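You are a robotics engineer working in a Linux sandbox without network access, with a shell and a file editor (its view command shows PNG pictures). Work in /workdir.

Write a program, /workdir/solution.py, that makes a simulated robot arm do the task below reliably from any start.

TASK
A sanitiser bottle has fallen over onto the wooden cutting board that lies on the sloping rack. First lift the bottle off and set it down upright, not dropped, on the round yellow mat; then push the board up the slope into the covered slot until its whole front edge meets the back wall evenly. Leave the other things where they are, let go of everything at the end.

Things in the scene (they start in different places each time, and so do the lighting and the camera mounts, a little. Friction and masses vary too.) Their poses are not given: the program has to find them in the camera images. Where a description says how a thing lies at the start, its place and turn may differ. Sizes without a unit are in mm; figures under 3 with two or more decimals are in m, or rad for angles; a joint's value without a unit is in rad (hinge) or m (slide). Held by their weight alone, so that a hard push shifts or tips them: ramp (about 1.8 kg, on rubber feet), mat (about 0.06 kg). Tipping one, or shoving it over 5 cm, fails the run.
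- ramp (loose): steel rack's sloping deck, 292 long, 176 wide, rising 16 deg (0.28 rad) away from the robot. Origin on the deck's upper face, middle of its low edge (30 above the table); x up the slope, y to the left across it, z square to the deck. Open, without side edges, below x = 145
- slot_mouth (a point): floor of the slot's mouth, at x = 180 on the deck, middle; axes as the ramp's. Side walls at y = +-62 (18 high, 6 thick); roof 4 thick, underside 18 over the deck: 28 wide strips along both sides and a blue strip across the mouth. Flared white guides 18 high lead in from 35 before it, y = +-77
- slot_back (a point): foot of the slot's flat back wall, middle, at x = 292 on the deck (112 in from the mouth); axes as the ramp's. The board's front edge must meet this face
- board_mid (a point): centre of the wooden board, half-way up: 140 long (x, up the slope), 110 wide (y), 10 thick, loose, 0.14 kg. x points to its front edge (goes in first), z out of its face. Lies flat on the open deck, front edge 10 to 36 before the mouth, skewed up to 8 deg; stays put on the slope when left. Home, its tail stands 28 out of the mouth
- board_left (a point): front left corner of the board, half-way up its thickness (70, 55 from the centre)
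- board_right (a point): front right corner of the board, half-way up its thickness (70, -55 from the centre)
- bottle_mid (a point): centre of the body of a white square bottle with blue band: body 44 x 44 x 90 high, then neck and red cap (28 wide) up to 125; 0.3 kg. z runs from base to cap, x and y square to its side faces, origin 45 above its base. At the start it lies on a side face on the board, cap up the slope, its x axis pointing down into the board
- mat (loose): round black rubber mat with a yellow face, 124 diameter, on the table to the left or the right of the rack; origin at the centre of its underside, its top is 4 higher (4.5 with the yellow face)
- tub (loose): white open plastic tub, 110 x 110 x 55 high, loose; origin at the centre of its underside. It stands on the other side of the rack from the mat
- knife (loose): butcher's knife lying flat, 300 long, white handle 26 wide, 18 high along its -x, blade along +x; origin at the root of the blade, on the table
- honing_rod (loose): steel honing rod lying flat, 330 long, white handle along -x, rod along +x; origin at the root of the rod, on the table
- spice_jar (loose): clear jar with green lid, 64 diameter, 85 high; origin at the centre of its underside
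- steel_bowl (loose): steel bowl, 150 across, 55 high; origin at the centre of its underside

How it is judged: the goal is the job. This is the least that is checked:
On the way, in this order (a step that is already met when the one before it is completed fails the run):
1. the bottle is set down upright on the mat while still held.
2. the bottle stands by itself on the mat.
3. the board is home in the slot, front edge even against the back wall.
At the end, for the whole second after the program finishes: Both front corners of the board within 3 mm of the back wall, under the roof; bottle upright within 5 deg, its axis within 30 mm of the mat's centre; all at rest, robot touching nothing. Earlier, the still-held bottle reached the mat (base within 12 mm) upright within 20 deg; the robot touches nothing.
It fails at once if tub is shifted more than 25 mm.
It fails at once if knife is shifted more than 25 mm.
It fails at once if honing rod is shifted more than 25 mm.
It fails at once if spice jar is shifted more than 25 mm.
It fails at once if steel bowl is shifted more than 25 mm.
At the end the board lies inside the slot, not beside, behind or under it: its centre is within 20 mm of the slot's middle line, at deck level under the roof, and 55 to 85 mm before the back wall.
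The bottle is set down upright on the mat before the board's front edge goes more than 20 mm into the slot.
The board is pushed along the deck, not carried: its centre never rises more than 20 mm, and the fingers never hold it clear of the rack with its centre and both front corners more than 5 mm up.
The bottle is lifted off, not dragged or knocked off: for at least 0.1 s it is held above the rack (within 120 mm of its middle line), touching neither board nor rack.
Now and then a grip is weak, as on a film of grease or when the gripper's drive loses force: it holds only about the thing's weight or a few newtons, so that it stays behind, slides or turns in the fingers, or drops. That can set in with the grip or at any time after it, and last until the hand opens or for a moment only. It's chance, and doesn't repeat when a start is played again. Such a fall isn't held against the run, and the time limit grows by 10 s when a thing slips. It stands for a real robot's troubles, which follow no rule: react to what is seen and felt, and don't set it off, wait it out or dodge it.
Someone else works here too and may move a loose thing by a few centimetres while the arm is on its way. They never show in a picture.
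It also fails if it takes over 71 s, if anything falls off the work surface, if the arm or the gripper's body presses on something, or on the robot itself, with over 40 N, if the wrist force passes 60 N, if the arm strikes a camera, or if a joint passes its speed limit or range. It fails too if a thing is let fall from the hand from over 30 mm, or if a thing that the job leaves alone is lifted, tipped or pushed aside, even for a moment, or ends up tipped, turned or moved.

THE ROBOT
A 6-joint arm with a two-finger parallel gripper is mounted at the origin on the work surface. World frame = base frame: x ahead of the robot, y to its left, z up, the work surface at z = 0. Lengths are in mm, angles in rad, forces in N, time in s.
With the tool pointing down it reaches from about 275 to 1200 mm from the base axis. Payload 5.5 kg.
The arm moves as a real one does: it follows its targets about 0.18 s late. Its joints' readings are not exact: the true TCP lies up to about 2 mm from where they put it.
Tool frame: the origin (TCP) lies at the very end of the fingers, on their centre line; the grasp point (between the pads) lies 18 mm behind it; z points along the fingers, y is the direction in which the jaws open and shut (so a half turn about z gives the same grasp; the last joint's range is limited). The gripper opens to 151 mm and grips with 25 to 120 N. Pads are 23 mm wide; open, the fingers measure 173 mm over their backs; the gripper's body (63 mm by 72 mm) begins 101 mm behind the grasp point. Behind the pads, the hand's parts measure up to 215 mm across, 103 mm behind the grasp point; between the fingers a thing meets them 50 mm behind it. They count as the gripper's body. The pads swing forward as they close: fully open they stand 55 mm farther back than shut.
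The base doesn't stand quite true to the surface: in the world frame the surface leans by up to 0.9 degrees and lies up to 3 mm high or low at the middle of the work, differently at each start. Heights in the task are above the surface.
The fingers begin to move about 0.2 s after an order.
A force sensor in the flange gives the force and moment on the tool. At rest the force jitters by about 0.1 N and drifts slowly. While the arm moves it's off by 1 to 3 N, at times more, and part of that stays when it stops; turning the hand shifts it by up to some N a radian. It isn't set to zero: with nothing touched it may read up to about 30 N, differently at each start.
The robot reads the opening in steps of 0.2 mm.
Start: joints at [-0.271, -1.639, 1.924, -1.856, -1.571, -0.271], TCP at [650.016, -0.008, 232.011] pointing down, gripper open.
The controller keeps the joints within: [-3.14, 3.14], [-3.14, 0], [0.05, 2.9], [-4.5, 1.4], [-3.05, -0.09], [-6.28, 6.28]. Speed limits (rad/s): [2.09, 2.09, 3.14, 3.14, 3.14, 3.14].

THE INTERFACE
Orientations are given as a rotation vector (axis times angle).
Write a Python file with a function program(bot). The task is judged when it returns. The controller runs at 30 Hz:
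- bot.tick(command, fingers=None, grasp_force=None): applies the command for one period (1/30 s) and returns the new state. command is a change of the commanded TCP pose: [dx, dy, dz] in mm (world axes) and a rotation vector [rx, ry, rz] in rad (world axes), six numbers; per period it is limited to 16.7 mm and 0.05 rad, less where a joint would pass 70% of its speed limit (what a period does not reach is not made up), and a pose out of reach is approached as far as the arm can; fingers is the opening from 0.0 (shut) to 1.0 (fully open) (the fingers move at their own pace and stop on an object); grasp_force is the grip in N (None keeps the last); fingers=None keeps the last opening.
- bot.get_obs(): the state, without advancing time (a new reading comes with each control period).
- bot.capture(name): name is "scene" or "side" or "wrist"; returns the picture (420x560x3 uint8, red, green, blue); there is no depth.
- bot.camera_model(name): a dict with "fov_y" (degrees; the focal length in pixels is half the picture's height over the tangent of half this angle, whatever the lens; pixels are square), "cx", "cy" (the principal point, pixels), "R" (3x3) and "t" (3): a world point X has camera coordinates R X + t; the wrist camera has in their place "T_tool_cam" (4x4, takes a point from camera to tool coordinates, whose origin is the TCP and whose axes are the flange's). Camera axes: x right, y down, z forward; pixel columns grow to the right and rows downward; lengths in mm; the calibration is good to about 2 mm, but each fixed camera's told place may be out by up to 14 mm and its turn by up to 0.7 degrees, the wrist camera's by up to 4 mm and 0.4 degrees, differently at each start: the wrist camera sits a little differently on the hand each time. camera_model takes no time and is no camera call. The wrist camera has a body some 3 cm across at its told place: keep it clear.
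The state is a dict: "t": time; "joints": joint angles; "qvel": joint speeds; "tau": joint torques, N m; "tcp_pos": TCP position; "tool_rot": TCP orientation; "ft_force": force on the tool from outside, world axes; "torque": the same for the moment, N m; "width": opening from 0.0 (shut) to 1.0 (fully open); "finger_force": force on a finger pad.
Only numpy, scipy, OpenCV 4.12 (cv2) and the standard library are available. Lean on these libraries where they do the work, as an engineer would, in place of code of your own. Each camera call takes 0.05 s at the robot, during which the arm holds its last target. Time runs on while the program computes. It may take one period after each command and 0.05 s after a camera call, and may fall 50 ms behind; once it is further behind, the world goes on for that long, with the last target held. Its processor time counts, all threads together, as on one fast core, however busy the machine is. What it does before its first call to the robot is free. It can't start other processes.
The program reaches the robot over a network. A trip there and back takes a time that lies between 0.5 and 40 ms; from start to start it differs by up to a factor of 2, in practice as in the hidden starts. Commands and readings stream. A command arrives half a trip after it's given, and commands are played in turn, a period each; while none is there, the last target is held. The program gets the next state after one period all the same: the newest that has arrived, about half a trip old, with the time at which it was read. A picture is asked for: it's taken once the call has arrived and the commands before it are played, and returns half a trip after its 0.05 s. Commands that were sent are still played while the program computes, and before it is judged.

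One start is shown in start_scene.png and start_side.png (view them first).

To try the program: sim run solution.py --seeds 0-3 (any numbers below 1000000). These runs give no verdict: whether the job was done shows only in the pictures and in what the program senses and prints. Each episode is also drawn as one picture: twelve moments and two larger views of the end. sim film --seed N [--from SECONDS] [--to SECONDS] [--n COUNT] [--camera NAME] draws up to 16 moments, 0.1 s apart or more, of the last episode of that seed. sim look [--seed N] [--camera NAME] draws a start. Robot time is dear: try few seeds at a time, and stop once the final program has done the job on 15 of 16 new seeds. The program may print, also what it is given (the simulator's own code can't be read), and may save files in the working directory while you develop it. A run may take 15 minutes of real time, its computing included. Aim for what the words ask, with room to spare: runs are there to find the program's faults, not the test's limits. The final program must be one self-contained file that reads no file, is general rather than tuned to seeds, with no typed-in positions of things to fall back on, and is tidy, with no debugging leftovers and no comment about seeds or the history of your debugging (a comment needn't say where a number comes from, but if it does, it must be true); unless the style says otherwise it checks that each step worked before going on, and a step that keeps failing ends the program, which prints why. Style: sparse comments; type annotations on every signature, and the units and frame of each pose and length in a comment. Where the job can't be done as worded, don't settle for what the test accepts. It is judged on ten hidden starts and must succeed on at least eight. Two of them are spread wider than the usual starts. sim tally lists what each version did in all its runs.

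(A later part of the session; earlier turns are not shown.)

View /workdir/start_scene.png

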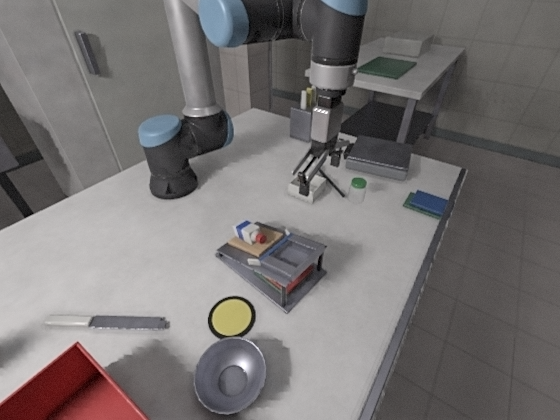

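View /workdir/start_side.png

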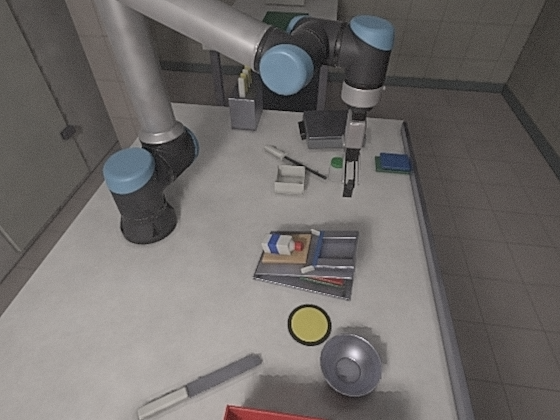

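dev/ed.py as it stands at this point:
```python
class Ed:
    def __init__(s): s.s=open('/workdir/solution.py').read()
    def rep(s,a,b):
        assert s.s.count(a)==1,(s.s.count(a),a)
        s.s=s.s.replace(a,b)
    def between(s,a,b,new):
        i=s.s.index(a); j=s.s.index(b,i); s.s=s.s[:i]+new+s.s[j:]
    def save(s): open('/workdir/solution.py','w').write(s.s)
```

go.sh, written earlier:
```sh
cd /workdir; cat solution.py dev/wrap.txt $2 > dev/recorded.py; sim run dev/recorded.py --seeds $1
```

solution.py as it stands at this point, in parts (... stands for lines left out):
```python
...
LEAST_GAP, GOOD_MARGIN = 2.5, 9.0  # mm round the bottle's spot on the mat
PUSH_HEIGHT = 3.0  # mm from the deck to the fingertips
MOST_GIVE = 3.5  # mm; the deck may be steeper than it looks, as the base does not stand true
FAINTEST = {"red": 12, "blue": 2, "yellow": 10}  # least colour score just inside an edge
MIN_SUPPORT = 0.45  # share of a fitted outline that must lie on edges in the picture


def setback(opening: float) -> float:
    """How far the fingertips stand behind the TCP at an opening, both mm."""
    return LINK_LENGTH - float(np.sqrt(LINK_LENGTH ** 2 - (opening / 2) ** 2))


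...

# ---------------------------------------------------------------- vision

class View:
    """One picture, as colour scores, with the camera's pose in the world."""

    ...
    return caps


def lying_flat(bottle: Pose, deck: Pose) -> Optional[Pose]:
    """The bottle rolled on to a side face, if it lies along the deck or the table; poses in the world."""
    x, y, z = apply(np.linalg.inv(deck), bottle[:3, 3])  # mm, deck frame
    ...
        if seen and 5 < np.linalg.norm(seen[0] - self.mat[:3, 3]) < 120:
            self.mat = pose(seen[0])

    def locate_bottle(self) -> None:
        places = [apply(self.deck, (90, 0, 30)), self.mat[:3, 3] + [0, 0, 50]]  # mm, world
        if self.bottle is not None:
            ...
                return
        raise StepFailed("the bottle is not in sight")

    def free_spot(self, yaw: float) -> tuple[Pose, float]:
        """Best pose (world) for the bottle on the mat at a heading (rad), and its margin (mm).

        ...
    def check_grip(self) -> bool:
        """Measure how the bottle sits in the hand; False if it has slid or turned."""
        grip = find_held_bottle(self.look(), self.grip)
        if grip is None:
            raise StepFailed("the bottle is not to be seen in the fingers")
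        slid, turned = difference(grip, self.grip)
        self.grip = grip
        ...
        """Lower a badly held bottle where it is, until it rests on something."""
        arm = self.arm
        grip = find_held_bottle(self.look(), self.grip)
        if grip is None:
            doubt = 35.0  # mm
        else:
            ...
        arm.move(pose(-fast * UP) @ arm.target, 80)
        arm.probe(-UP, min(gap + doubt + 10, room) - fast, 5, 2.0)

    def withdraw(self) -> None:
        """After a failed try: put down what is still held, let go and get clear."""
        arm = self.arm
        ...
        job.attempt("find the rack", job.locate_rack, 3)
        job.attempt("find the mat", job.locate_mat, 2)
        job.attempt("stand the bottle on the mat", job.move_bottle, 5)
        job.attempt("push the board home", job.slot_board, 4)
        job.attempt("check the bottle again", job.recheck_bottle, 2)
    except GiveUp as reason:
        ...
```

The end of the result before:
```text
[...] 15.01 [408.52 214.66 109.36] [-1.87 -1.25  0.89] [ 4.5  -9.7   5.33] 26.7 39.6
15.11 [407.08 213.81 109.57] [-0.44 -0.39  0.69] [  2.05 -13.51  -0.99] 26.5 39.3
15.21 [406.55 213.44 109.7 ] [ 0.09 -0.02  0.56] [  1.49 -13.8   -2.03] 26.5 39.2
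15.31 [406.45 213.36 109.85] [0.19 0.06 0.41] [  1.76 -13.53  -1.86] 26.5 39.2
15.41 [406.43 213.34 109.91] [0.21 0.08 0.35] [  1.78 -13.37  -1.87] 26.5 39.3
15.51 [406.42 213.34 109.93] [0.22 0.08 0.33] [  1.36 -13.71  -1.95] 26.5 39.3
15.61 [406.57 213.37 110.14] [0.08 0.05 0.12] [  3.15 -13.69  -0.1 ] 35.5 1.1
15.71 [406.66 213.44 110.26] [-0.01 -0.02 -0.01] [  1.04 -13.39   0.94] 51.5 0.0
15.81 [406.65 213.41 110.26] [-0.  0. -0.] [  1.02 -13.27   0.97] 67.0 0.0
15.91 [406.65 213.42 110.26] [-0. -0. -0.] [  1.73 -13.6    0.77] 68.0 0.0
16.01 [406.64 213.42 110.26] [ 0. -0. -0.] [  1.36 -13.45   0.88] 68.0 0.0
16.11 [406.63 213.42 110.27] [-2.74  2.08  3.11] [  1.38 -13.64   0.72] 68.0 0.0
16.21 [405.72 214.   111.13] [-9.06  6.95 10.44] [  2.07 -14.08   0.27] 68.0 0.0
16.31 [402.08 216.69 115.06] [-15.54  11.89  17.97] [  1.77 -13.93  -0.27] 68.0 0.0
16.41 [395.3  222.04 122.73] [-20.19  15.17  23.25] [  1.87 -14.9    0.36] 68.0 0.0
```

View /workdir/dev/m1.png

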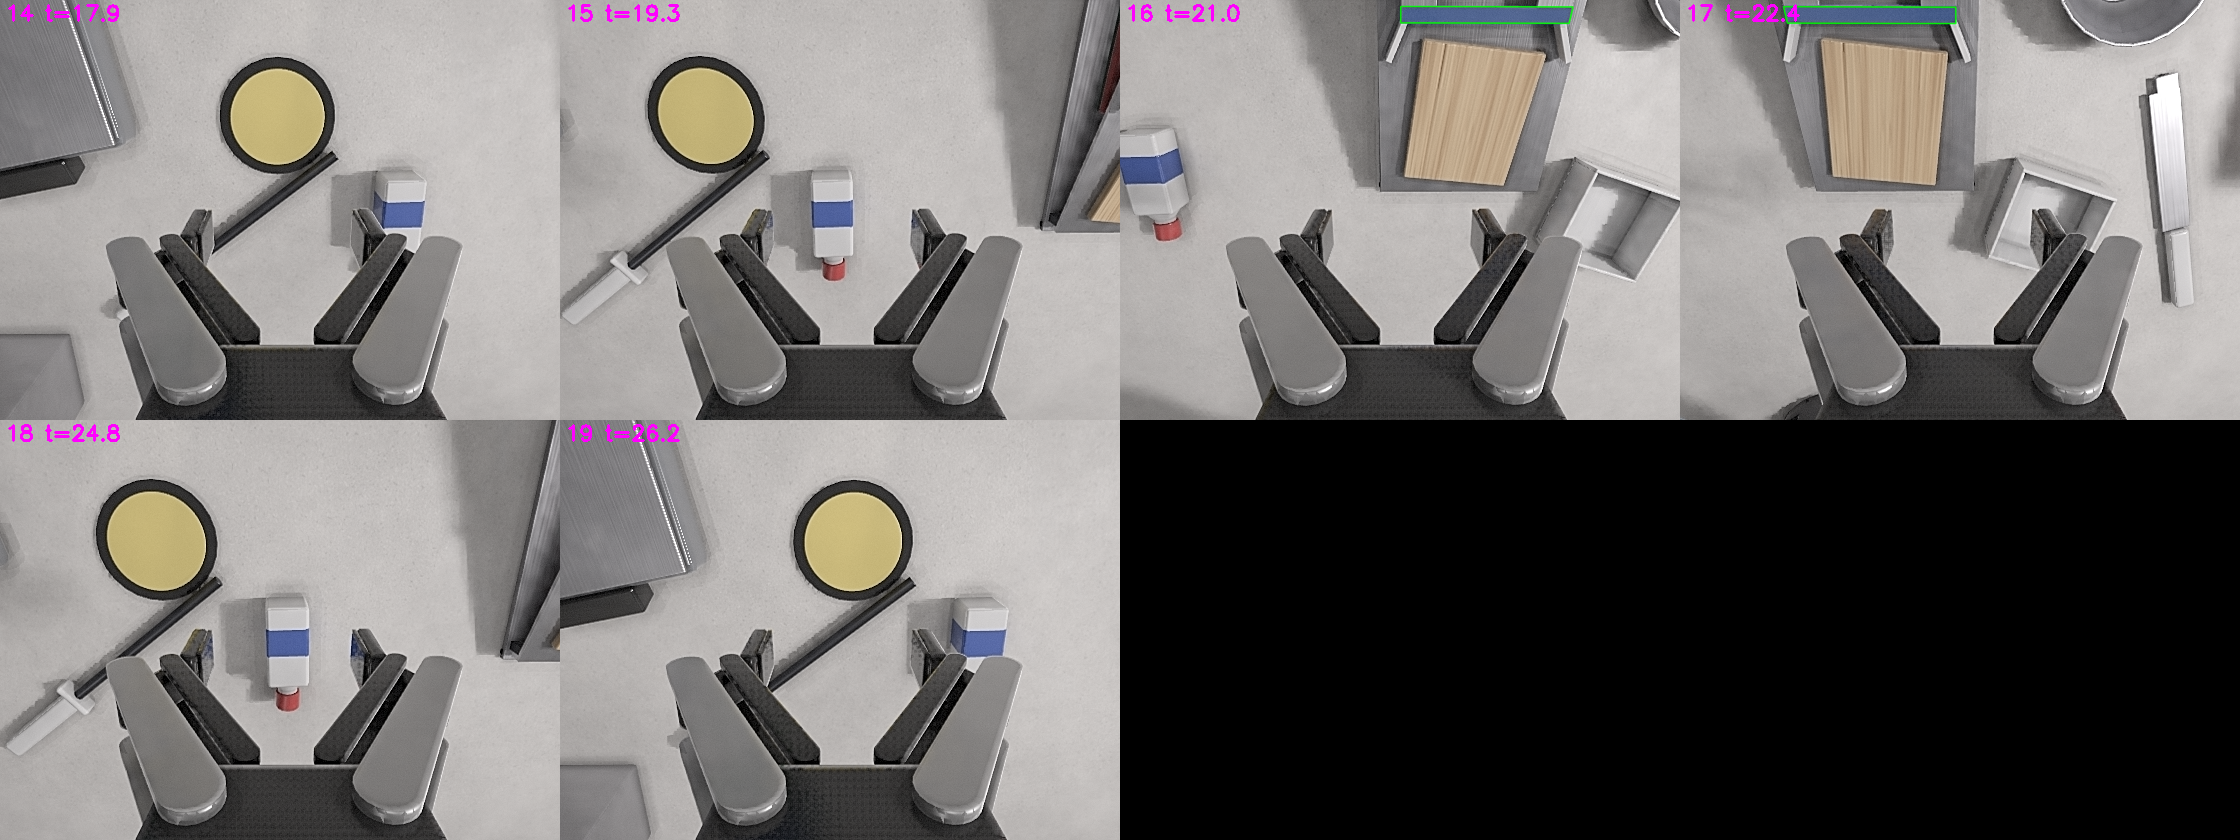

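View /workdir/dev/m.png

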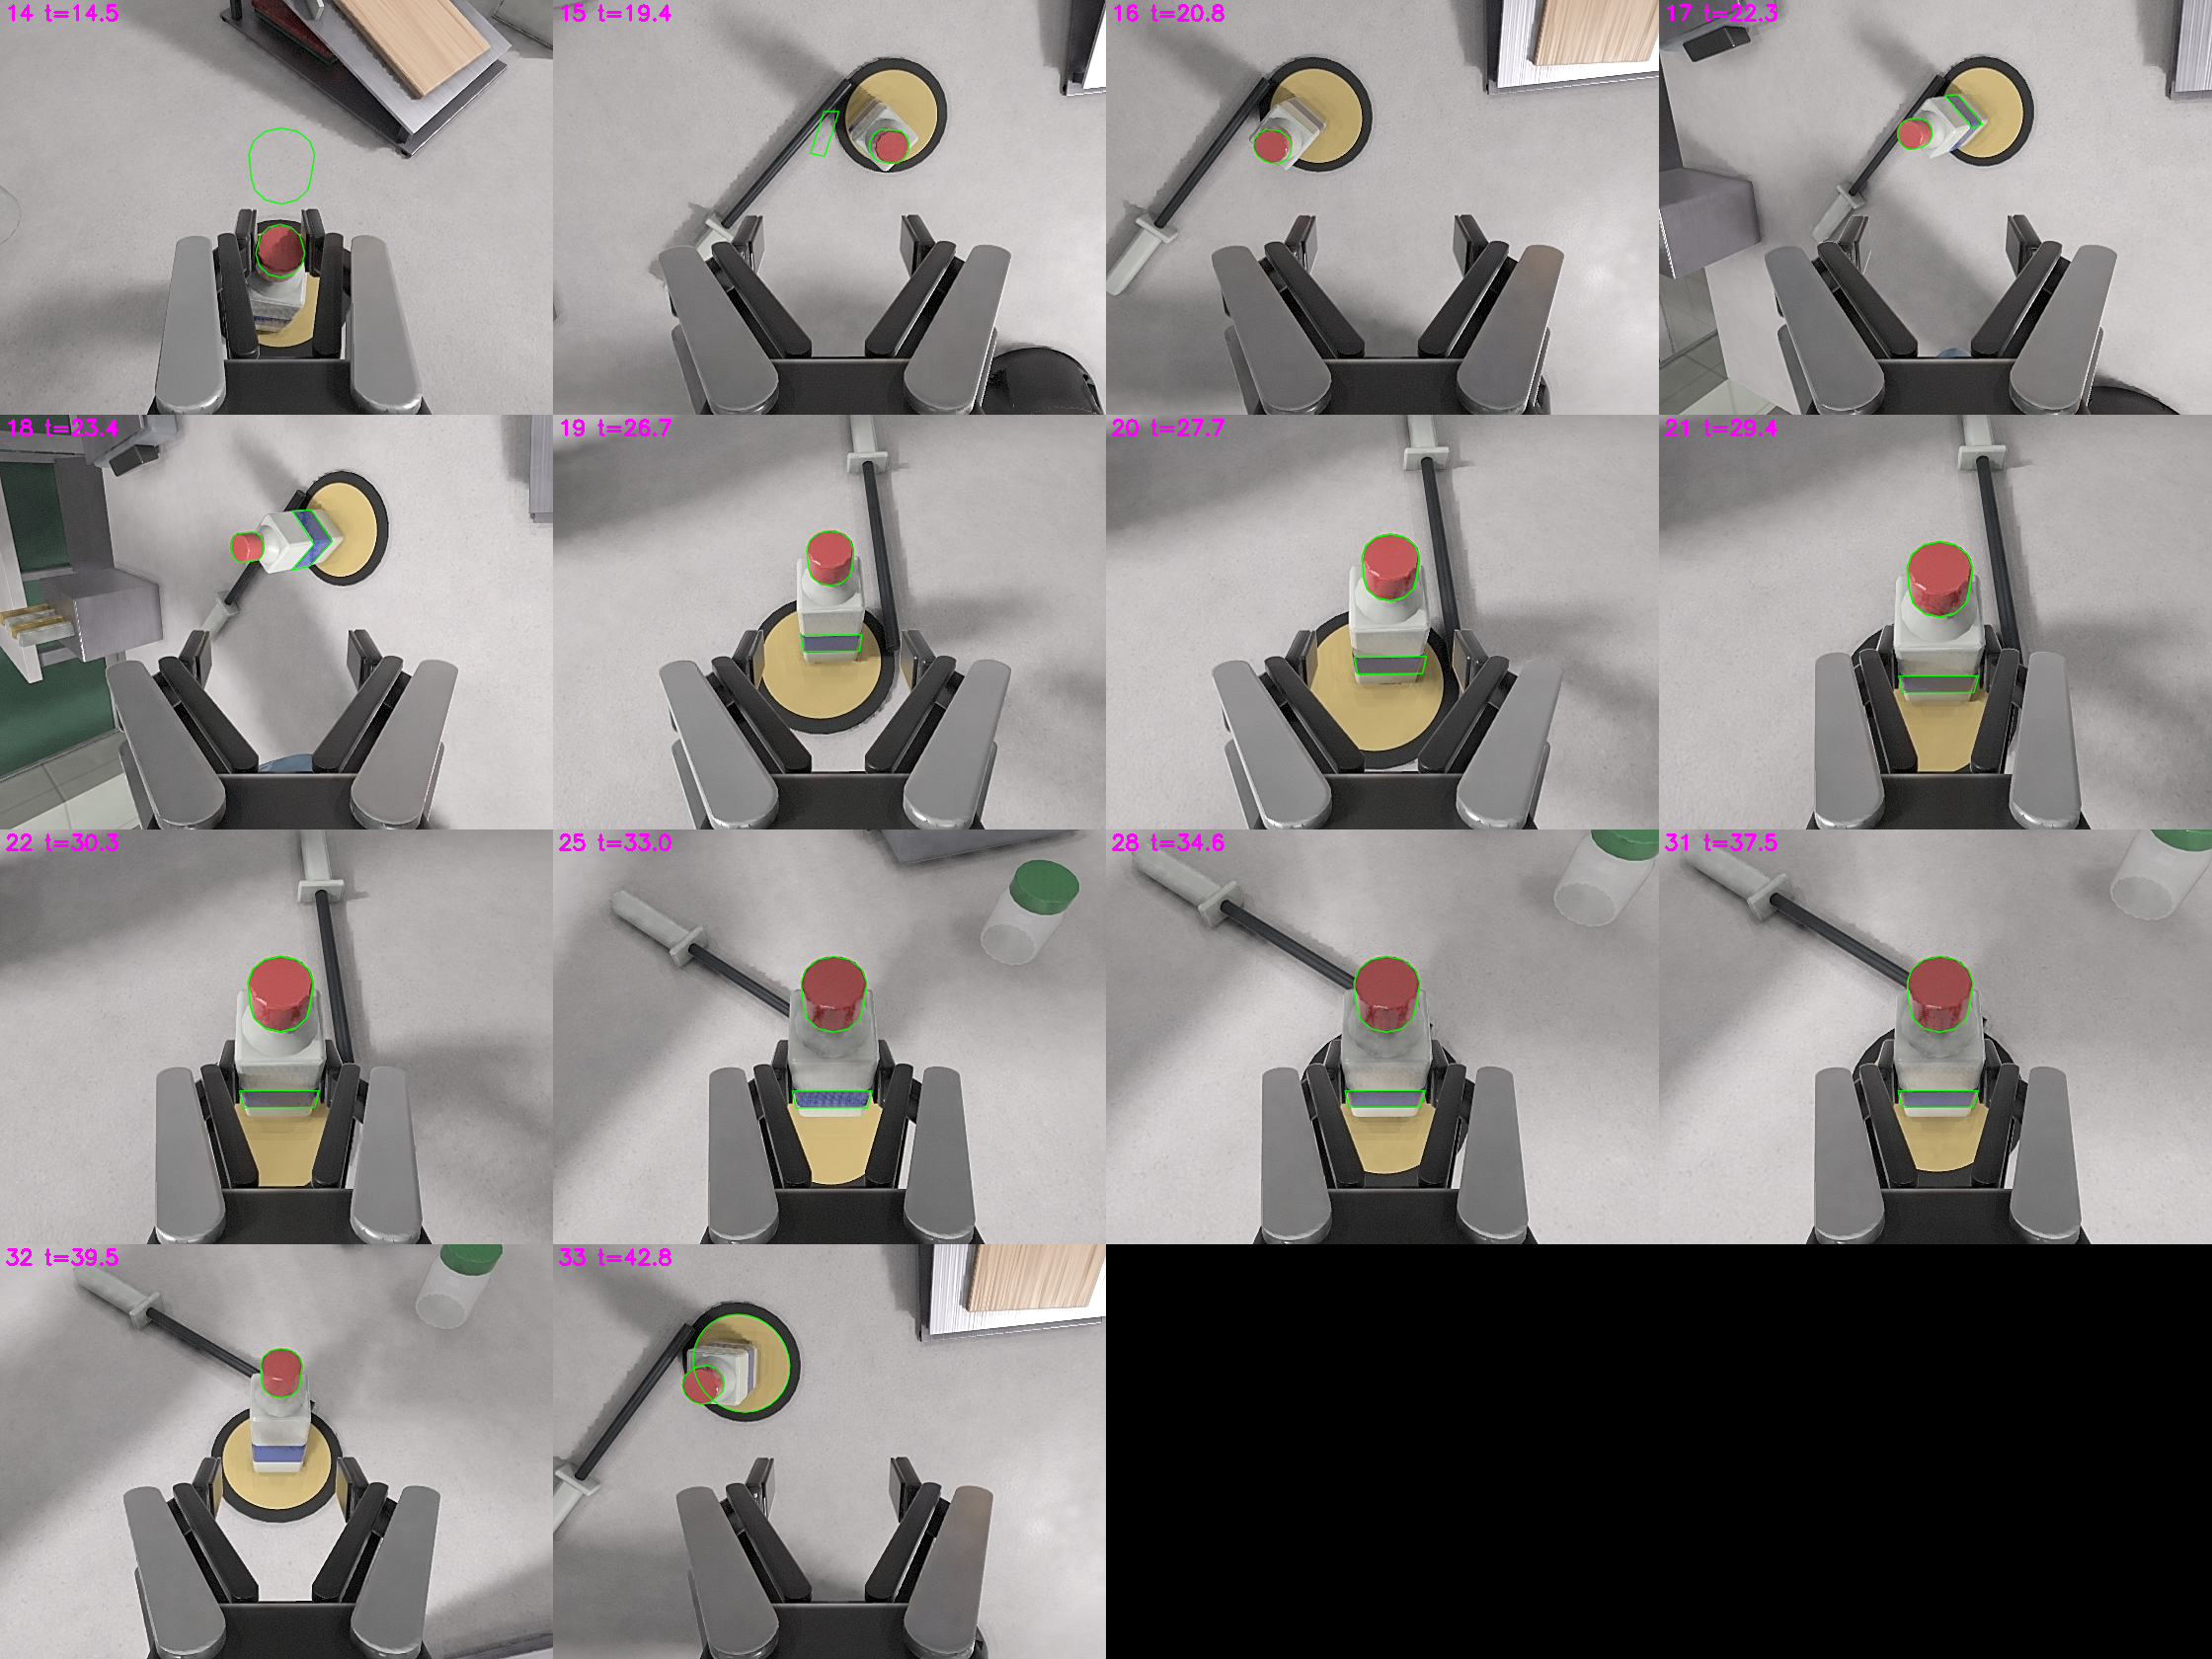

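```bash
cd /workdir; python3 - <<'E'
import sys; sys.path.insert(0,'dev')
from ed import Ed
e=Ed()
e.rep("def lying_flat(",'''def find_glimpses(view: View, table: float) -> list[Array]:
    """Rough places (mm, world) of blobs that could be the cap or band; the table is at world z = table (mm)."""
    z = table + BOTTLE_WIDTH  # mm, world
    boxes = [cv2.minAreaRect(view.on_plane(contour, np.eye(4), z).astype(np.float32))
             for colour in ("red", "blue") for contour in view.contours(colour, 25, 80)]
    return [np.array([*centre, z]) for centre, sides, _ in boxes if min(sides) > 12 and max(sides) < 80]


def lying_flat(''')
e.between("    def locate_bottle","    def free_spot",'''    def survey(self, place: Array) -> tuple[Optional[Pose], list[Array]]:
        """Look for the bottle round a place (mm, world): its pose (world), and places (mm, world) worth a look."""
        near = np.copysign(70, self.arm.target[1, 3] - place[1])  # mm, world y
        views = [self.look_at(place, aside) for aside in (near, -near)]
        glimpses = [glimpse for view in views for glimpse in find_glimpses(view, self.table)]
        self.update_rack(views)
        bottle, caps = find_bottle(views, self.deck), find_caps(views)
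        if caps and (bottle is None or lean(bottle) < 0.5):  # a standing bottle shows no band from above
            cap = min(caps, key=lambda found: np.linalg.norm(found - place))  # mm, world
            views = [self.look_at(cap - 40 * UP, distance=400, slant=slant) for slant in (0.5, 0.8)]
            bottle = find_bottle(views, self.deck)
        return bottle, sorted(glimpses, key=lambda glimpse: np.linalg.norm(glimpse - place))

    def locate_bottle(self) -> None:
        places = [apply(self.deck, (90, 0, 30)), self.mat[:3, 3] + 50 * UP]  # mm, world
        if self.bottle is not None:
            places.insert(0, np.r_[self.bottle[:2, 3], self.table + 70])
        tried = []
        while places and len(tried) < 5:
            tried.append(places[0])
            bottle, glimpses = self.survey(places[0])
            if bottle is not None:
                self.bottle = bottle
                return
            places = [place for place in glimpses + places if cdist([place], tried).min() > 40]
        raise StepFailed("the bottle is not in sight")

''')
e.between("        if grip is None:\n            doubt = 35.0","    def withdraw",'''        if grip is None:  # at worst it hangs by its cap
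            load = apply(arm.tool, -GRASP_DEPTH * UP) + lattice((-30, -30, -115), (30, 30, 0), (2, 2, 5))  # mm, world
            doubt = 60.0  # mm
        else:
            self.grip = grip
            load, doubt = apply(arm.tool @ grip, BOTTLE_POINTS), 18.0  # mm, world; mm
        gap = self.room_below(load)  # mm
        room = self.room_below(apply(arm.tool, hand_points(BOTTLE_WIDTH))) - 4  # mm
        fast = max(min(gap - 8, room), 0)  # mm
        arm.move(pose(-fast * UP) @ arm.target, 80)
        arm.probe(-UP, min(gap + doubt, room) - fast, 5, 2.0)

''')
e.rep("job.slot_board, 4","job.slot_board, 3")
e.between("FAINTEST =","\n\ndef setback","")
e.rep("class View:",'''FAINTEST = {"red": 12, "blue": 2, "yellow": 10}  # least colour score just inside an edge
MIN_SUPPORT = 0.45  # share of a fitted outline that must lie on edges in the picture


class View:''')
e.save()
E
awk 'length>120{print FILENAME": "FNR": "length}' solution.py; cat -n solution.py | sed -n '115,345p;560,960p'
```

```bash
cd /workdir; t(){ echo "$2" > dev/inj.cfg; bash dev/go.sh $1 dev/both.txt | grep -v -E "find the (rack|mat): done"; }; t 24 "(2.9,8,46)"; t 26 "(2.6,8,46)"; t 27 "(3.3,8,46)"
```

```text
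solution.py: 817: 121
   115	def prism(colour: str, bottom: Array, height: float, ends: bool, grazing: float = 0.0) -> Patch:
   116	    """Prism over the bottom polygon; mm in the thing's frame."""
   117	    n = len(bottom)
   118	    faces = [[i, (i + 1) % n, n + (i + 1) % n, n + i] for i in range(n)]
   119	    if ends:
   120	        faces += [list(range(n, 2 * n)), list(range(n - 1, -1, -1))]
   121	    return Patch(colour, np.r_[bottom, bottom + [0, 0, height]], faces, grazing)
   122	
   123	
   124	# ---------------------------------------------------------------- shapes of the things
   125	
   126	UP = np.array([0, 0, 1.0])
   127	SLOPE = 0.28
   128	DECK = pose((0, 0, 30), (0, -SLOPE, 0))  # deck in the rack frame
   129	MOUTH_X, BACK_X = 180.0, 292.0  # mm, deck frame
   130	BOARD_HALF, BOARD_THICKNESS = np.array([70.0, 55.0, 5.0]), 10.0  # mm, board frame
   131	TAIL = pose((-70, 0, -5))  # middle of the board's lower rear edge, board frame
   132	BOTTLE_WIDTH, BOTTLE_BASE, CAP_MIDDLE = 44.0, 45.0, 71.0  # mm; the last two from the bottle's origin
   133	JAR_RADIUS, JAR_HEIGHT = 32.0, 85.0  # mm; the only other loose thing tall enough to meet the hand
   134	MAT_TOP, YELLOW_RADIUS = 4.5, 50.3  # mm, mat frame
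   135	
   136	STRIP = [flat("blue", apply(DECK, rectangle(MOUTH_X, 192, 68, 22)))]  # mm, rack frame
   137	BOARD = [flat("yellow", rectangle(-69.25, 69.25, 54.25, 5))]  # mm, board frame; inside the rounded edges
   138	MAT = [flat("yellow", ring(YELLOW_RADIUS, 32, MAT_TOP))]  # mm, mat frame
   139	CAP = [prism("red", ring(13.5, 12, 62), 18, True)]  # mm, bottle frame
   140	BOTTLE = CAP + [prism("blue", rectangle(-21.7, 21.7, 21.7, -19.5), 29.5, False, 0.17)]  # mm, bottle frame
   141	BOTTLE_BOX = ((-22, -22, -45), (22, 22, 80))  # mm, bottle frame
   142	BOTTLE_POINTS = np.r_[lattice((-22, -22, -45), (22, 22, 45), (3, 3, 4)), ring(14, 8, 80)]  # mm, bottle frame
   143	RACK_BOXES = [((0, -88, -200), (300, 88, 10)), ((145, -84, 0), (300, 84, 22))]  # mm, deck frame, with the board
   144	ROOF_BOXES = [((180, -68, 18), (192, 68, 22)), ((180, 40, 18), (300, 68, 22)),  # mm, deck frame
   145	              ((180, -68, 18), (300, -40, 22)), ((284, -68, 10), (300, 68, 22))]
   146	
   147	# ---------------------------------------------------------------- the robot
   148	
   149	PERIOD = 1 / 30
   150	FULL_OPENING, GRASP_DEPTH, PAD_HALF, LINK_LENGTH = 151.0, 18.0, 11.5, 80.0  # mm
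   151	DOWN = pose(turn=(np.pi, 0, 0))  # tool pointing down, camera on the parent's +x side
   152	DH_D = (180.7, 0, 0, 174.15, 119.85, 116.55)  # mm, Denavit-Hartenberg lengths
   153	DH_A = (0, -612.7, -571.55, 0, 0, 0)  # mm
   154	DH_ALPHA = (np.pi / 2, 0, 0, np.pi / 2, -np.pi / 2, 0)
   155	TOOL_LENGTH = 282.4  # mm, flange to TCP
   156	JOINT_LOW = np.array([-3.0, -2.95, 0.2, -4.4, -2.95])  # first five joints, just inside their ranges
   157	JOINT_HIGH = np.array([3.0, -0.1, 2.85, 1.3, -0.2])
   158	JOINT_ROOM = np.array([0.3, 0.4, 0.19, 0.3, 0.25])  # kept in hand at the poses that are chosen freely
   159	JOINT_SPEED = 0.55 * np.array([2.09, 2.09, 3.14, 3.14, 3.14, 3.14])  # rad/s
   160	WRIST_RADIUS = 210.0  # mm, least distance from the wrist's centre to the base axis
   161	
   162	OPEN_GRASP, OPEN_NARROW, OPEN_RELEASE, OPEN_PUSH = 80.0, 58.0, 68.0, 56.0  # mm between the pads
   163	GRIP_FORCE = 40.0
   164	BUMP_FORCE = 12.0
   165	STANDOFF, RETREAT = 70.0, 100.0  # mm back along the tool's z, before a grasp and after a release
   166	CARRY_HEIGHT = 65.0  # mm from the table to the carried bottle
   167	MAT_REACH = 30.0  # mm, the farthest the bottle should stand from the mat's centre
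   168	LEAST_GAP, GOOD_MARGIN = 2.5, 9.0  # mm round the bottle's spot on the mat
   169	PUSH_HEIGHT = 3.0  # mm from the deck to the fingertips
   170	MOST_GIVE = 3.5  # mm; the deck may be steeper than it looks, as the base does not stand true
   171	
   172	
   173	def setback(opening: float) -> float:
   174	    """How far the fingertips stand behind the TCP at an opening, both mm."""
   175	    return LINK_LENGTH - float(np.sqrt(LINK_LENGTH ** 2 - (opening / 2) ** 2))
   176	
   177	
   178	def hand_parts(opening: float) -> list[Array]:
   179	    """Convex clouds of points for the fingers, their links and the body; mm, tool frame."""
   180	    y, z = opening / 2, -setback(opening)
   181	    finger = lattice((-PAD_HALF, y, z - 50), (PAD_HALF, y + 11, z), (3, 2, 4))
   182	    knuckle = lattice((-20, y + 5, z - 70), (20, y + 32, z - 52))
   183	    root = lattice((-20, 5, -150), (20, 34, -135))
   184	    link = np.concatenate([knuckle + share * (root - knuckle) for share in np.linspace(0, 1, 4)])
   185	    body = lattice((-32, -36, -160), (32, 36, -119), (3, 3, 2))
   186	    return [finger, link, finger * [1, -1, 1], link * [1, -1, 1], body]
   187	
   188	
   189	def hand_points(opening: float) -> Array:
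   190	    """Points over the whole hand, its camera and the wrist; mm, tool frame."""
   191	    camera = lattice((60, -25, -245), (115, 25, -200), (3, 3, 2))
   192	    wrist = lattice((-50, -50, -420), (50, 50, -200), (2, 2, 5))
   193	    return np.concatenate(hand_parts(opening) + [camera, wrist])
   194	
   195	
   196	def joints_for(tool: Pose) -> Optional[Array]:
   197	    """Joint angles for a tool pose in the world, or None if it is out of reach."""
   198	    def link(index: int, angle: float) -> Pose:
   199	        return pose((0, 0, DH_D[index]), (0, 0, angle)) @ pose((DH_A[index], 0, 0), (DH_ALPHA[index], 0, 0))
   200	
   201	    flange = tool @ pose((0, 0, -TOOL_LENGTH), (0, 0, np.pi / 2))  # world
   202	    x, y, _ = apply(flange, (0, 0, -DH_D[5]))
   203	    if np.hypot(x, y) < WRIST_RADIUS:
   204	        return None
   205	    q1 = np.arctan2(y, x) - np.arcsin(DH_D[3] / np.hypot(x, y))
   206	    rest = np.linalg.inv(link(0, q1 + np.pi)) @ flange  # flange in the shoulder's frame
   207	    q5 = -np.arccos(np.clip(rest[2, 2], -1, 1))
   208	    q6 = np.arctan2(rest[2, 1], -rest[2, 0])
   209	    planar = rest @ np.linalg.inv(link(4, q5) @ link(5, q6))
   210	    x, y = -planar[:2, 3]
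   211	    upper, fore = -DH_A[1], -DH_A[2]
   212	    q3 = np.arccos(np.clip((x * x + y * y - upper ** 2 - fore ** 2) / (2 * upper * fore), -1, 1))
   213	    q2 = np.arctan2(y, x) - np.arctan2(fore * np.sin(q3), upper + fore * np.cos(q3))
   214	    q4 = (heading(planar) - q2 - q3 + 4.5) % (2 * np.pi) - 4.5
   215	    joints = np.array([q1, q2, q3, q4, q5, q6])
   216	    return joints if np.all((JOINT_LOW < joints[:5]) & (joints[:5] < JOINT_HIGH)) else None
   217	
   218	
   219	def roomy(tool: Pose, share: float = 1.0) -> bool:
   220	    """Whether the arm takes a tool pose (world) with a share of JOINT_ROOM to spare."""
   221	    joints = joints_for(tool)
   222	    if joints is None:
   223	        return False
   224	    return bool(np.all(np.minimum(joints[:5] - JOINT_LOW, JOINT_HIGH - joints[:5]) > share * JOINT_ROOM))
   225	
   226	
   227	def path_between(start: Pose, goal: Pose, arch: float = 0.0) -> Path:
   228	    """Path between tool poses (world) that bows up by arch (mm) and never winds the wrist up."""
   229	    swing = np.arctan2(goal[0, 1], -goal[1, 1]) - np.arctan2(start[0, 1], -start[1, 1])
   230	    if abs(swing) > np.pi and difference(start, goal)[1] < 0.5:
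   231	        swing -= np.copysign(2 * np.pi, swing)
   232	    tilt = rotvec(np.linalg.inv(start) @ pose(turn=(0, 0, -swing)) @ goal)
   233	
   234	    def at(share: float) -> Pose:
   235	        out = pose(turn=(0, 0, share * swing)) @ start @ pose(turn=share * tilt)
   236	        out[:3, 3] = start[:3, 3] + share * (goal[:3, 3] - start[:3, 3])
   237	        out[2, 3] += arch * 4 * share * (1 - share)
   238	        return out
   239	    return at
   240	
   241	
   242	class Arm:
   243	    """Smooth, force-guarded motion."""
   244	
   245	    def __init__(self, bot: Any) -> None:
   246	        self.bot = bot
   247	        self.state = bot.get_obs()
   248	        self.target = self.tool  # commanded tool pose, world
   249	        self.ordered_opening = FULL_OPENING  # mm
   250	        self.forces: deque[Array] = deque([np.array(self.state["ft_force"])], maxlen=8)
   251	        self.free_force = self.force(1)  # world axes; the reading with nothing touched
   252	        self.holding = False
   253	
   254	    @property
   255	    def tool(self) -> Pose:
   256	        """Measured tool pose, world."""
   257	        return pose(self.state["tcp_pos"], self.state["tool_rot"])
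   258	
   259	    @property
   260	    def opening(self) -> float:
   261	        """Measured gap between the pads, mm."""
   262	        return self.state["width"] * FULL_OPENING
   263	
   264	    def force(self, samples: int) -> Array:
   265	        """Mean of the latest force readings, world axes."""
   266	        return np.mean(list(self.forces)[-samples:], axis=0)
   267	
   268	    def step(self, target: Pose) -> None:
   269	        """Command a tool pose (world) for one period."""
   270	        command = np.r_[target[:3, 3] - self.target[:3, 3], rotvec(target @ np.linalg.inv(self.target))]
   271	        self.state = self.bot.tick(command, self.ordered_opening / FULL_OPENING, GRIP_FORCE)
   272	        self.target = target
   273	        self.forces.append(np.array(self.state["ft_force"]))
   274	        if self.holding and self.opening < BOTTLE_WIDTH - 6:
   275	            self.holding = False
   276	            raise StepFailed("the bottle slipped out of the fingers")
   277	
   278	    def wait(self, seconds: float) -> None:
   279	        for _ in range(round(seconds / PERIOD)):
   280	            self.step(self.target)
   281	
   282	    def settle(self) -> None:
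   283	        """Wait until the arm has caught up with its target, or has stopped short of it."""
   284	        for count in range(30):
   285	            self.step(self.target)
   286	            if count >= 4 and np.abs(self.state["qvel"]).max() < 0.006:
   287	                break
   288	        if difference(self.tool, self.target)[0] > 2:
   289	            self.target = self.tool
   290	
   291	    def fingers(self, opening: float) -> None:
   292	        """Order an opening (mm) and wait until the fingers stand still."""
   293	        self.ordered_opening = opening
   294	        self.wait(0.3)
   295	        for _ in range(20):
   296	            before = self.opening
   297	            self.wait(0.1)
   298	            if abs(self.opening - before) < 0.5:
   299	                break
   300	
   301	    def follow(self, path: Path, speed: float, give: Optional[Array] = None) -> bool:
   302	        """Run along a path at up to speed (mm/s); False if a bump stopped it.
   303	
   304	        Pressed along the world direction give, the hand gives way by up to MOST_GIVE.
   305	        """
   306	        poses = [path(share) for share in np.linspace(0, 1, 13)]
   307	        joints = [joints_for(p) for p in poses]
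   308	        if any(q is None for q in joints):
   309	            raise StepFailed("the way is out of the arm's reach")
   310	        length, angle = 12 * np.max([difference(a, b) for a, b in zip(poses, poses[1:])], axis=0)
   311	        joint_time = 12 * np.max(np.abs(np.diff(np.unwrap(joints, axis=0), axis=0)) / JOINT_SPEED)
   312	        seconds = max(1.5 * max(length / speed, angle / 1.3, joint_time), np.sqrt(length / 200), 0.15)
   313	        give, given = np.zeros(3) if give is None else give, 0.0  # given in mm
   314	        limit = max(BUMP_FORCE, np.linalg.norm(self.force(2) - self.free_force) + 5)
   315	        for u in np.linspace(0, 1, int(np.ceil(seconds / PERIOD)) + 1)[1:]:
   316	            self.step(pose(given * give) @ path(u * u * (3 - 2 * u)))
   317	            force = self.force(2) - self.free_force
   318	            given = min(given + 0.6 * max(force @ give - 1.2, 0) * PERIOD, MOST_GIVE)
   319	            if np.linalg.norm(force) > limit:
   320	                self.yield_back(2 * unit(path(0)[:3, 3] - self.tool[:3, 3]))
   321	                return False
   322	        self.settle()
   323	        self.free_force = self.force(4)
   324	        return True
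   325	
   326	    def move(self, goal: Pose, speed: float = 350.0, arch: float = 0.0) -> None:
   327	        """Go to a tool pose (world) at up to speed (mm/s), bowing up by arch (mm)."""
   328	        if not self.follow(path_between(self.target, goal, arch), speed):
   329	            raise StepFailed("the hand met something on its way")
   330	
   331	    def probe(self, direction: Array, reach: float, speed: float, limit: float, rebound: float = 0.0) -> Optional[Pose]:
   332	        """Creep along a world direction for up to reach (mm) at speed (mm/s) until the force rises by limit.
   333	
   334	        Returns the tool pose (world) at contact, from which the hand backs off by rebound (mm).
   335	        """
   336	        zero = self.force(6)
   337	        for _ in range(int(reach / (speed * PERIOD))):
   338	            self.step(pose(direction * speed * PERIOD) @ self.target)
   339	            if (zero - self.force(1)) @ direction > limit:
   340	                contact = self.tool
   341	                self.yield_back(-rebound * direction)
   342	                return contact
   343	        self.settle()
   344	        return None
   345	
   560	    """How well the cap's and band's colours suit bottles at centres (mm, world) with unit axes."""
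   561	    stations = np.array([-14, -5, 4, -32, 22, 34])[:, None]  # mm along the bottle's z: on the band, off it
   562	    total = np.zeros(len(centres))
   563	    for view in views:
   564	        to_eye = view.eye - centres
   565	        facing = unit(to_eye - axes * (to_eye * axes).sum(1, keepdims=True))
   566	        skin = (centres + facing * BOTTLE_WIDTH / 2)[:, None] + stations * axes[:, None]
   567	        blue = np.clip(sample(view.score["blue"], view.project(skin)) / 30, 0, 1)
   568	        cap = (centres + CAP_MIDDLE * axes)[:, None] + np.r_[np.eye(3), -np.eye(3)] * 8
   569	        red = np.clip(sample(view.score["red"], view.project(cap)) / 30, 0, 1)
   570	        total += blue[:, :3].mean(1) - blue[:, 3:].mean(1) + red.mean(1)
   571	    return total
   572	
   573	
   574	def find_caps(views: list[View]) -> list[Array]:
   575	    """Places (mm, world) where two views agree on a red blob of the cap's size."""
   576	    sightings = [[(view, view.rays(c.mean(0)), cv2.contourArea(c)) for c in view.contours("red", 25, 80)]
   577	                 for view in views]
   578	    caps = []
   579	    for first, second in itertools.combinations(sightings, 2):
   580	        for (a, ray_a, area_a), (b, ray_b, area_b) in itertools.product(first, second):
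   581	            depths = np.linalg.lstsq(np.c_[ray_a, -ray_b], b.eye - a.eye, rcond=None)[0]
   582	            ends = np.array([a.eye + depths[0] * ray_a, b.eye + depths[1] * ray_b])
   583	            areas = np.array([area_a, area_b]) * (depths / a.focal) ** 2  # mm^2
< truncated lines 257-390 >
...oints, apply(self.grip, BOTTLE_POINTS)]
   718	        needed = min([20.0] + [self.clearance(apply(end, points), not holding) - 3 for end in (start, goal)])
   719	        for arch in (0, 15, 30, 60, 100, 160):
   720	            poses = list(map(path_between(start, goal, arch), np.linspace(0, 1, 13)))
   721	            if self.clearance(np.concatenate([apply(p, points) for p in poses]), not holding) >= needed:
   722	                return arch if all(joints_for(p) is not None for p in poses) else None
   723	        return None
   724	
   725	    def travel(self, goal: Pose, speed: float = 350.0) -> None:
   726	        """Go round the known things to a tool pose (world) at up to speed (mm/s)."""
   727	        arch = self.arch_for(self.arm.target, goal)
   728	        if arch is None:
   729	            raise StepFailed("there is no clear way for the hand")
   730	        self.arm.move(goal, speed, arch)
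   731	
   732	    def update_rack(self, views: list[View]) -> bool:
   733	        rack = find_rack(views, self.rack)
   734	        if rack is not None:
   735	            self.rack = rack
   736	        return rack is not None
   737	
   738	    def locate_rack(self) -> None:
   739	        if not self.update_rack([self.look()]):
   740	            self.arm.move(pose((-40, 0, 70)) @ self.arm.target)
   741	            raise StepFailed("the rack's blue strip is not in sight")
   742	
   743	    def fixed_mat_sightings(self) -> dict[str, Array]:
   744	        """Mat position (mm, world) according to each fixed camera that sees it."""
   745	        table = self.table if self.mat is None else self.mat[2, 3]  # mm, world z
   746	        found = {name: find_mat(self.look(name), table) for name in ("side", "scene")}
   747	        return {name: mat[:3, 3] for name, mat in found.items() if mat is not None}
   748	
   749	    def locate_mat(self) -> None:
   750	        """Find the mat with the wrist camera, and learn the fixed cameras' errors there."""
   751	        beside_rack = [apply(self.rack, (100, side * 250, 0)) for side in (1, -1)]  # mm, world
   752	        for place in list(self.fixed_mat_sightings().values()) + beside_rack:
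   753	            view = self.look_at(place, distance=440)
   754	            self.mat = find_mat(view, self.table, 4)
   755	            if self.mat is not None:
   756	                self.cover = find_cover(view, self.mat)
   757	                offsets = {name: self.mat[:3, 3] - seen for name, seen in self.fixed_mat_sightings().items()}
   758	                self.mat_offsets = {name: offset for name, offset in offsets.items() if np.linalg.norm(offset) < 70}
   759	                return
   760	        raise StepFailed("the mat is not in sight")
   761	
   762	    def follow_mat(self) -> None:
   763	        """Update the mat's pose while the held bottle hides it from the wrist camera."""
   764	        seen = [place + self.mat_offsets[name] for name, place in self.fixed_mat_sightings().items()
   765	                if name in self.mat_offsets]
   766	        if seen and 5 < np.linalg.norm(seen[0] - self.mat[:3, 3]) < 120:
   767	            self.mat = pose(seen[0])
   768	
   769	    def survey(self, place: Array) -> tuple[Optional[Pose], list[Array]]:
   770	        """Look for the bottle round a place (mm, world): its pose (world), and places (mm, world) worth a look."""
   771	        near = np.copysign(70, self.arm.target[1, 3] - place[1])  # mm, world y
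   772	        views = [self.look_at(place, aside) for aside in (near, -near)]
   773	        glimpses = [glimpse for view in views for glimpse in find_glimpses(view, self.table)]
   774	        self.update_rack(views)
   775	        bottle, caps = find_bottle(views, self.deck), find_caps(views)
   776	        if caps and (bottle is None or lean(bottle) < 0.5):  # a standing bottle shows no band from above
   777	            cap = min(caps, key=lambda found: np.linalg.norm(found - place))  # mm, world
   778	            views = [self.look_at(cap - 40 * UP, distance=400, slant=slant) for slant in (0.5, 0.8)]
   779	            bottle = find_bottle(views, self.deck)
   780	        return bottle, sorted(glimpses, key=lambda glimpse: np.linalg.norm(glimpse - place))
   781	
   782	    def locate_bottle(self) -> None:
   783	        places = [apply(self.deck, (90, 0, 30)), self.mat[:3, 3] + 50 * UP]  # mm, world
   784	        if self.bottle is not None:
   785	            places.insert(0, np.r_[self.bottle[:2, 3], self.table + 70])
   786	        tried = []
   787	        while places and len(tried) < 5:
   788	            tried.append(places[0])
   789	            bottle, glimpses = self.survey(places[0])
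   790	            if bottle is not None:
   791	                self.bottle = bottle
   792	                return
   793	            places = [place for place in glimpses + places if cdist([place], tried).min() > 40]
   794	        raise StepFailed("the bottle is not in sight")
   795	
   796	    def free_spot(self, yaw: float) -> tuple[Pose, float]:
   797	        """Best pose (world) for the bottle on the mat at a heading (rad), and its margin (mm).
   798	
   799	        The margin is the lesser of the gap to what lies over the mat and the room left in MAT_REACH.
   800	        """
   801	        middle = self.mat @ pose((0, 0, MAT_TOP + BOTTLE_BASE), (0, 0, yaw))  # world
   802	        if not len(self.cover):
   803	            return middle, GOOD_MARGIN
   804	        cover = apply(np.linalg.inv(middle), self.cover)  # mm, bottle frame
   805	        shifts = np.concatenate([ring(radius, 1 + radius, 0) for radius in range(42)])  # mm, bottle frame
   806	        radii = np.linalg.norm(shifts, axis=1)
   807	        gaps = cdist(shifts[:, :2], cover[:, :2], "chebyshev").min(1) - BOTTLE_WIDTH / 2
   808	        margins = np.minimum(np.minimum(gaps, GOOD_MARGIN), MAT_REACH - radii) - 0.02 * radii
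   809	        margins[gaps < LEAST_GAP] = -np.inf
   810	        return middle @ pose(shifts[margins.argmax()]), float(margins.max())
   811	
   812	    def placement(self) -> Pose:
   813	        """Pose (world) for the held bottle on the mat that the hand can reach; best near the rack's heading."""
   814	        tool = np.linalg.inv(self.grip)  # bottle frame
   815	        yaw = heading(self.rack) - np.arctan2(tool[0, 1], -tool[1, 1])
   816	        spots = [(*self.free_spot(yaw + turn), turn) for turn in np.arange(-1.5, 1.6, 0.125)]
   817	        spots = [spot for spot, margin, turn in sorted(spots, key=lambda s: 2 * abs(s[2]) - s[1]) if np.isfinite(margin)]
   818	        if not spots:
   819	            raise StepFailed(NO_ROOM)
   820	        for share, spot in itertools.product((1.0, 0.3), spots):
   821	            ends = [spot @ tool, spot @ tool @ pose((0, 0, -RETREAT)), pose(CARRY_HEIGHT * UP) @ spot @ tool]  # world
   822	            if (all(roomy(end, share) for end in ends)
   823	                    and self.clearance(apply(ends[0], hand_points(OPEN_RELEASE))) > 3 + 12 * share
   824	                    and self.arch_for(self.arm.target, ends[2]) is not None):
   825	                return spot
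   826	        raise StepFailed("the hand cannot stand the bottle on the mat with this grip")
   827	
   828	    def plan_grasp(self) -> tuple[Pose, float]:
   829	        """Tool pose in the bottle frame, and the opening (mm) to come with.
   830	
   831	        The fingers slant towards the base, so the hand comes from above both now and when the bottle stands.
   832	        """
   833	        options = []
   834	        for face, slant, along, out in itertools.product(range(4), np.radians([20, 32, 42]), (8, -3, 22), (5, 12)):
   835	            tool = (pose(turn=(0, 0, face * np.pi / 2)) @ pose((-out, 0, along), (0, slant - np.pi / 2, 0))
   836	                    @ DOWN @ pose((0, 0, GRASP_DEPTH)))
   837	            world = self.bottle @ tool
   838	            tilt = np.pi - lean(world)
   839	            swing = abs(np.arctan2(world[0, 1], -world[1, 1]))
   840	            if tilt < 1.05:
   841	                cost = 1.5 * tilt ** 2 + (np.pi / 2 - slant) ** 2 + 0.1 * swing + (abs(along - 8) + out) / 40
   842	                options.append((cost, tool))
   843	        hands = {opening: np.r_[hand_points(opening), hand_points(BOTTLE_WIDTH)]  # mm, tool frame
   844	                 for opening in (OPEN_GRASP, OPEN_NARROW)}
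   845	        for (_, tool), opening in itertools.product(sorted(options, key=lambda option: option[0]), hands):
   846	            stages = [self.bottle @ tool @ pose((0, 0, -back)) for back in (0, STANDOFF / 2, STANDOFF)]  # world
   847	            if (self.clearance(np.concatenate([apply(stage, hands[opening]) for stage in stages])) > 4
   848	                    and all(roomy(stage, 0.3) for stage in stages)
   849	                    and self.arch_for(self.arm.target, stages[-1]) is not None):
   850	                return tool, opening
   851	        raise StepFailed("the fingers cannot get round the bottle where it lies")
   852	
   853	    def confirm_bottle(self) -> None:
   854	        bottle = track_bottle(self.look(), self.bottle, (2, 2, 2, 0.03, 0.01, 0.005))
   855	        if bottle is None:
   856	            raise StepFailed("the bottle is no longer where it was seen")
   857	        self.bottle = bottle
   858	
   859	    def grasp_bottle(self) -> None:
   860	        arm = self.arm
   861	        arm.ordered_opening = OPEN_GRASP
   862	        self.locate_bottle()
   863	        grasp, arm.ordered_opening = self.plan_grasp()  # bottle frame
   864	        for back, speed in ((STANDOFF, 350), (25, 120)):
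   865	            self.travel(self.bottle @ grasp @ pose((0, 0, -back)), speed)
   866	            self.confirm_bottle()
   867	        arm.move(self.bottle @ grasp, 50)
   868	        # With its x along the approach, the bottle can only turn in the fingers about its own y.
   869	        quarters = np.round(np.arctan2(grasp[1, 2], grasp[0, 2]) / (np.pi / 2))
   870	        self.grip = np.linalg.inv(grasp) @ pose(turn=(0, 0, quarters * np.pi / 2))
   871	        arm.fingers(0)
   872	        if abs(arm.opening - BOTTLE_WIDTH) > 5:
   873	            raise StepFailed(f"the fingers closed to {arm.opening:.0f} mm, not on the bottle's sides")
   874	        if arm.state["finger_force"] < GRIP_FORCE / 2:
   875	            raise StepFailed("the grip is weak")
   876	        arm.holding = True
   877	        self.check_grip()
   878	
   879	    def check_grip(self) -> bool:
   880	        """Measure how the bottle sits in the hand; False if it has slid or turned."""
   881	        grip = find_held_bottle(self.look(), self.grip)
   882	        if grip is None:
   883	            raise StepFailed("the bottle is not to be seen in the fingers")
   884	        slid, turned = difference(grip, self.grip)
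   885	        self.grip = grip
   886	        return slid < 6 and turned < 0.12
   887	
   888	    def lift_bottle(self) -> None:
   889	        arm = self.arm
   890	        arm.move(pose((0, 0, 22)) @ arm.target, 120)
   891	        if not self.check_grip():
   892	            raise StepFailed("the bottle slid in the fingers on lifting")
   893	        lowest = apply(arm.tool @ self.grip, BOTTLE_POINTS)[:, 2].min() - self.table  # mm above the table
   894	        if lowest < CARRY_HEIGHT - 10:
   895	            arm.move(pose((0, 0, CARRY_HEIGHT - lowest)) @ arm.target, 200)
   896	
   897	    def set_bottle_down(self) -> None:
   898	        arm = self.arm
   899	        self.follow_mat()
   900	        spot = self.placement()  # bottle, world
   901	        self.travel(pose((0, 0, CARRY_HEIGHT)) @ spot @ np.linalg.inv(self.grip), 250)
   902	        for _ in range(4):
   903	            self.check_grip()
   904	            self.follow_mat()
   905	            spot, margin = self.free_spot(heading(spot))
   906	            if not np.isfinite(margin):
   907	                raise StepFailed(NO_ROOM)
   908	            goal = pose((0, 0, 7)) @ spot @ np.linalg.inv(self.grip)  # tool, world
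   909	            shift = (goal - arm.target)[:3, 3]  # mm, world
   910	            if np.hypot(*shift[:2]) < 3 and shift[2] > -3 and difference(arm.target, goal)[1] < 0.06:
   911	                break
   912	            if self.clearance(apply(goal, hand_points(OPEN_RELEASE))) < 18:
   913	                raise StepFailed("the bottle has turned too far in the fingers")
   914	            if np.hypot(*shift[:2]) > 15 and shift[2] < -15:
   915	                arm.move(pose((0, 0, -shift[2])) @ goal, 200)
   916	            arm.move(goal, 100)
   917	        felt = arm.probe(-UP, 16, 3.5, 2.0) is not None
   918	        self.check_grip()
   919	        bottle = arm.tool @ self.grip  # world
   920	        if lean(bottle) > 0.2 or not (felt or bottle[2, 3] < spot[2, 3] + 5):
   921	            raise StepFailed("the bottle did not come to stand on the mat")
   922	        self.off_centre = float(np.linalg.norm((spot - self.mat)[:2, 3]))
   923	        self.release()
   924	
   925	    def release(self) -> None:
   926	        """Open the hand and back away from the bottle."""
   927	        arm = self.arm
   928	        self.bottle = arm.tool @ self.grip
   929	        arm.holding = False
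   930	        arm.fingers(OPEN_RELEASE)
   931	        arm.move(arm.target @ pose((0, 0, -RETREAT)), 200)
   932	
   933	    def room_below(self, points: Array) -> float:
   934	        """How far (mm) world points (mm) can sink before they meet the table or the rack."""
   935	        return float(next(drop for drop in itertools.count(0, 2) if self.clearance(points - drop * UP) < 0))
   936	
   937	    def lower_load(self) -> None:
   938	        """Lower a badly held bottle where it is, until it rests on something."""
   939	        arm = self.arm
   940	        grip = find_held_bottle(self.look(), self.grip)
   941	        if grip is None:  # at worst it hangs by its cap
   942	            load = apply(arm.tool, -GRASP_DEPTH * UP) + lattice((-30, -30, -115), (30, 30, 0), (2, 2, 5))  # mm, world
   943	            doubt = 60.0  # mm
   944	        else:
   945	            self.grip = grip
   946	            load, doubt = apply(arm.tool @ grip, BOTTLE_POINTS), 18.0  # mm, world; mm
   947	        gap = self.room_below(load)  # mm
   948	        room = self.room_below(apply(arm.tool, hand_points(BOTTLE_WIDTH))) - 4  # mm
   949	        fast = max(min(gap - 8, room), 0)  # mm
   950	        arm.move(pose(-fast * UP) @ arm.target, 80)
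   951	        arm.probe(-UP, min(gap + doubt, room) - fast, 5, 2.0)
   952	
   953	    def withdraw(self) -> None:
   954	        """After a failed try: put down what is still held, let go and get clear."""
   955	        arm = self.arm
   956	        arm.holding = False
   957	        if arm.ordered_opening > 0:
   958	            arm.move(arm.target @ pose((0, 0, -STANDOFF)), 150)
   959	            return
   960	        arm.fingers(0)
```

```text
seed 24: ran (58.64 s, 0.16 s of it while the program computed)
  peaks (forces smoothed over 0.04 s; joint_speed as a share of its limit): {'wrist_N': 9.41, 'joint_speed': 0.5}; upsets: ['mat was moved 35 mm at 1.3 s']
  printed:
    INJECT at 12.99 [516. 135. 117.]
    stand the bottle on the mat, try 1, at 16.1 s: the bottle slipped out of the fingers
    bottle: upright, 2 mm from the mat's centre
    stand the bottle on the mat: done at 39.4 s
    board: front corners -0.5 and -0.1 mm from the back wall
    push the board home: done at 55.2 s
    bottle: upright, 2 mm from the mat's centre
    check the bottle again: done at 57.3 s
    rec 166329526_3.21
seed 24 drawn, picture: /workdir/pics/film_41_24.png
1 run
seed 26: ran (61.41 s, 0.26 s of it while the program computed)
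  peaks (forces smoothed over 0.04 s; joint_speed as a share of its limit): {'wrist_N': 14.38, 'joint_speed': 0.42}
  printed:
    INJECT at 12.04 [483. 184. 115.]
    stand the bottle on the mat, try 1, at 16.1 s: the bottle slipped out of the fingers
    bottle: upright, 3 mm from the mat's centre
    stand the bottle on the mat: done at 40.7 s
    board: front corners -0.1 and 0.2 mm from the back wall
    push the board home: done at 58.3 s
    bottle: upright, 3 mm from the mat's centre
    check the bottle again: done at 60.0 s
    rec 974098735_10.05
seed 26 drawn, picture: /workdir/pics/film_42_26.png
1 run
seed 27: ran (59.62 s, 0.29 s of it while the program computed)
  peaks (forces smoothed over 0.04 s; joint_speed as a share of its limit): {'wrist_N': 20.52, 'joint_speed': 0.52}; upsets: ['mat was moved 32 mm at 1.4 s']
  printed:
    INJECT at 13.07 [402. 316. 111.]
    stand the bottle on the mat, try 1, at 16.9 s: the bottle is not to be seen in the fingers
    bottle: upright, 7 mm from the mat's centre
    stand the bottle on the mat: done at 40.5 s
    board: front corners -0.7 and -0.6 mm from the back wall
    push the board home: done at 56.5 s
    bottle: upright, 7 mm from the mat's centre
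    check the bottle again: done at 58.2 s
    rec 399773324_5.30
seed 27 drawn, picture: /workdir/pics/film_43_27.png
1 run
```

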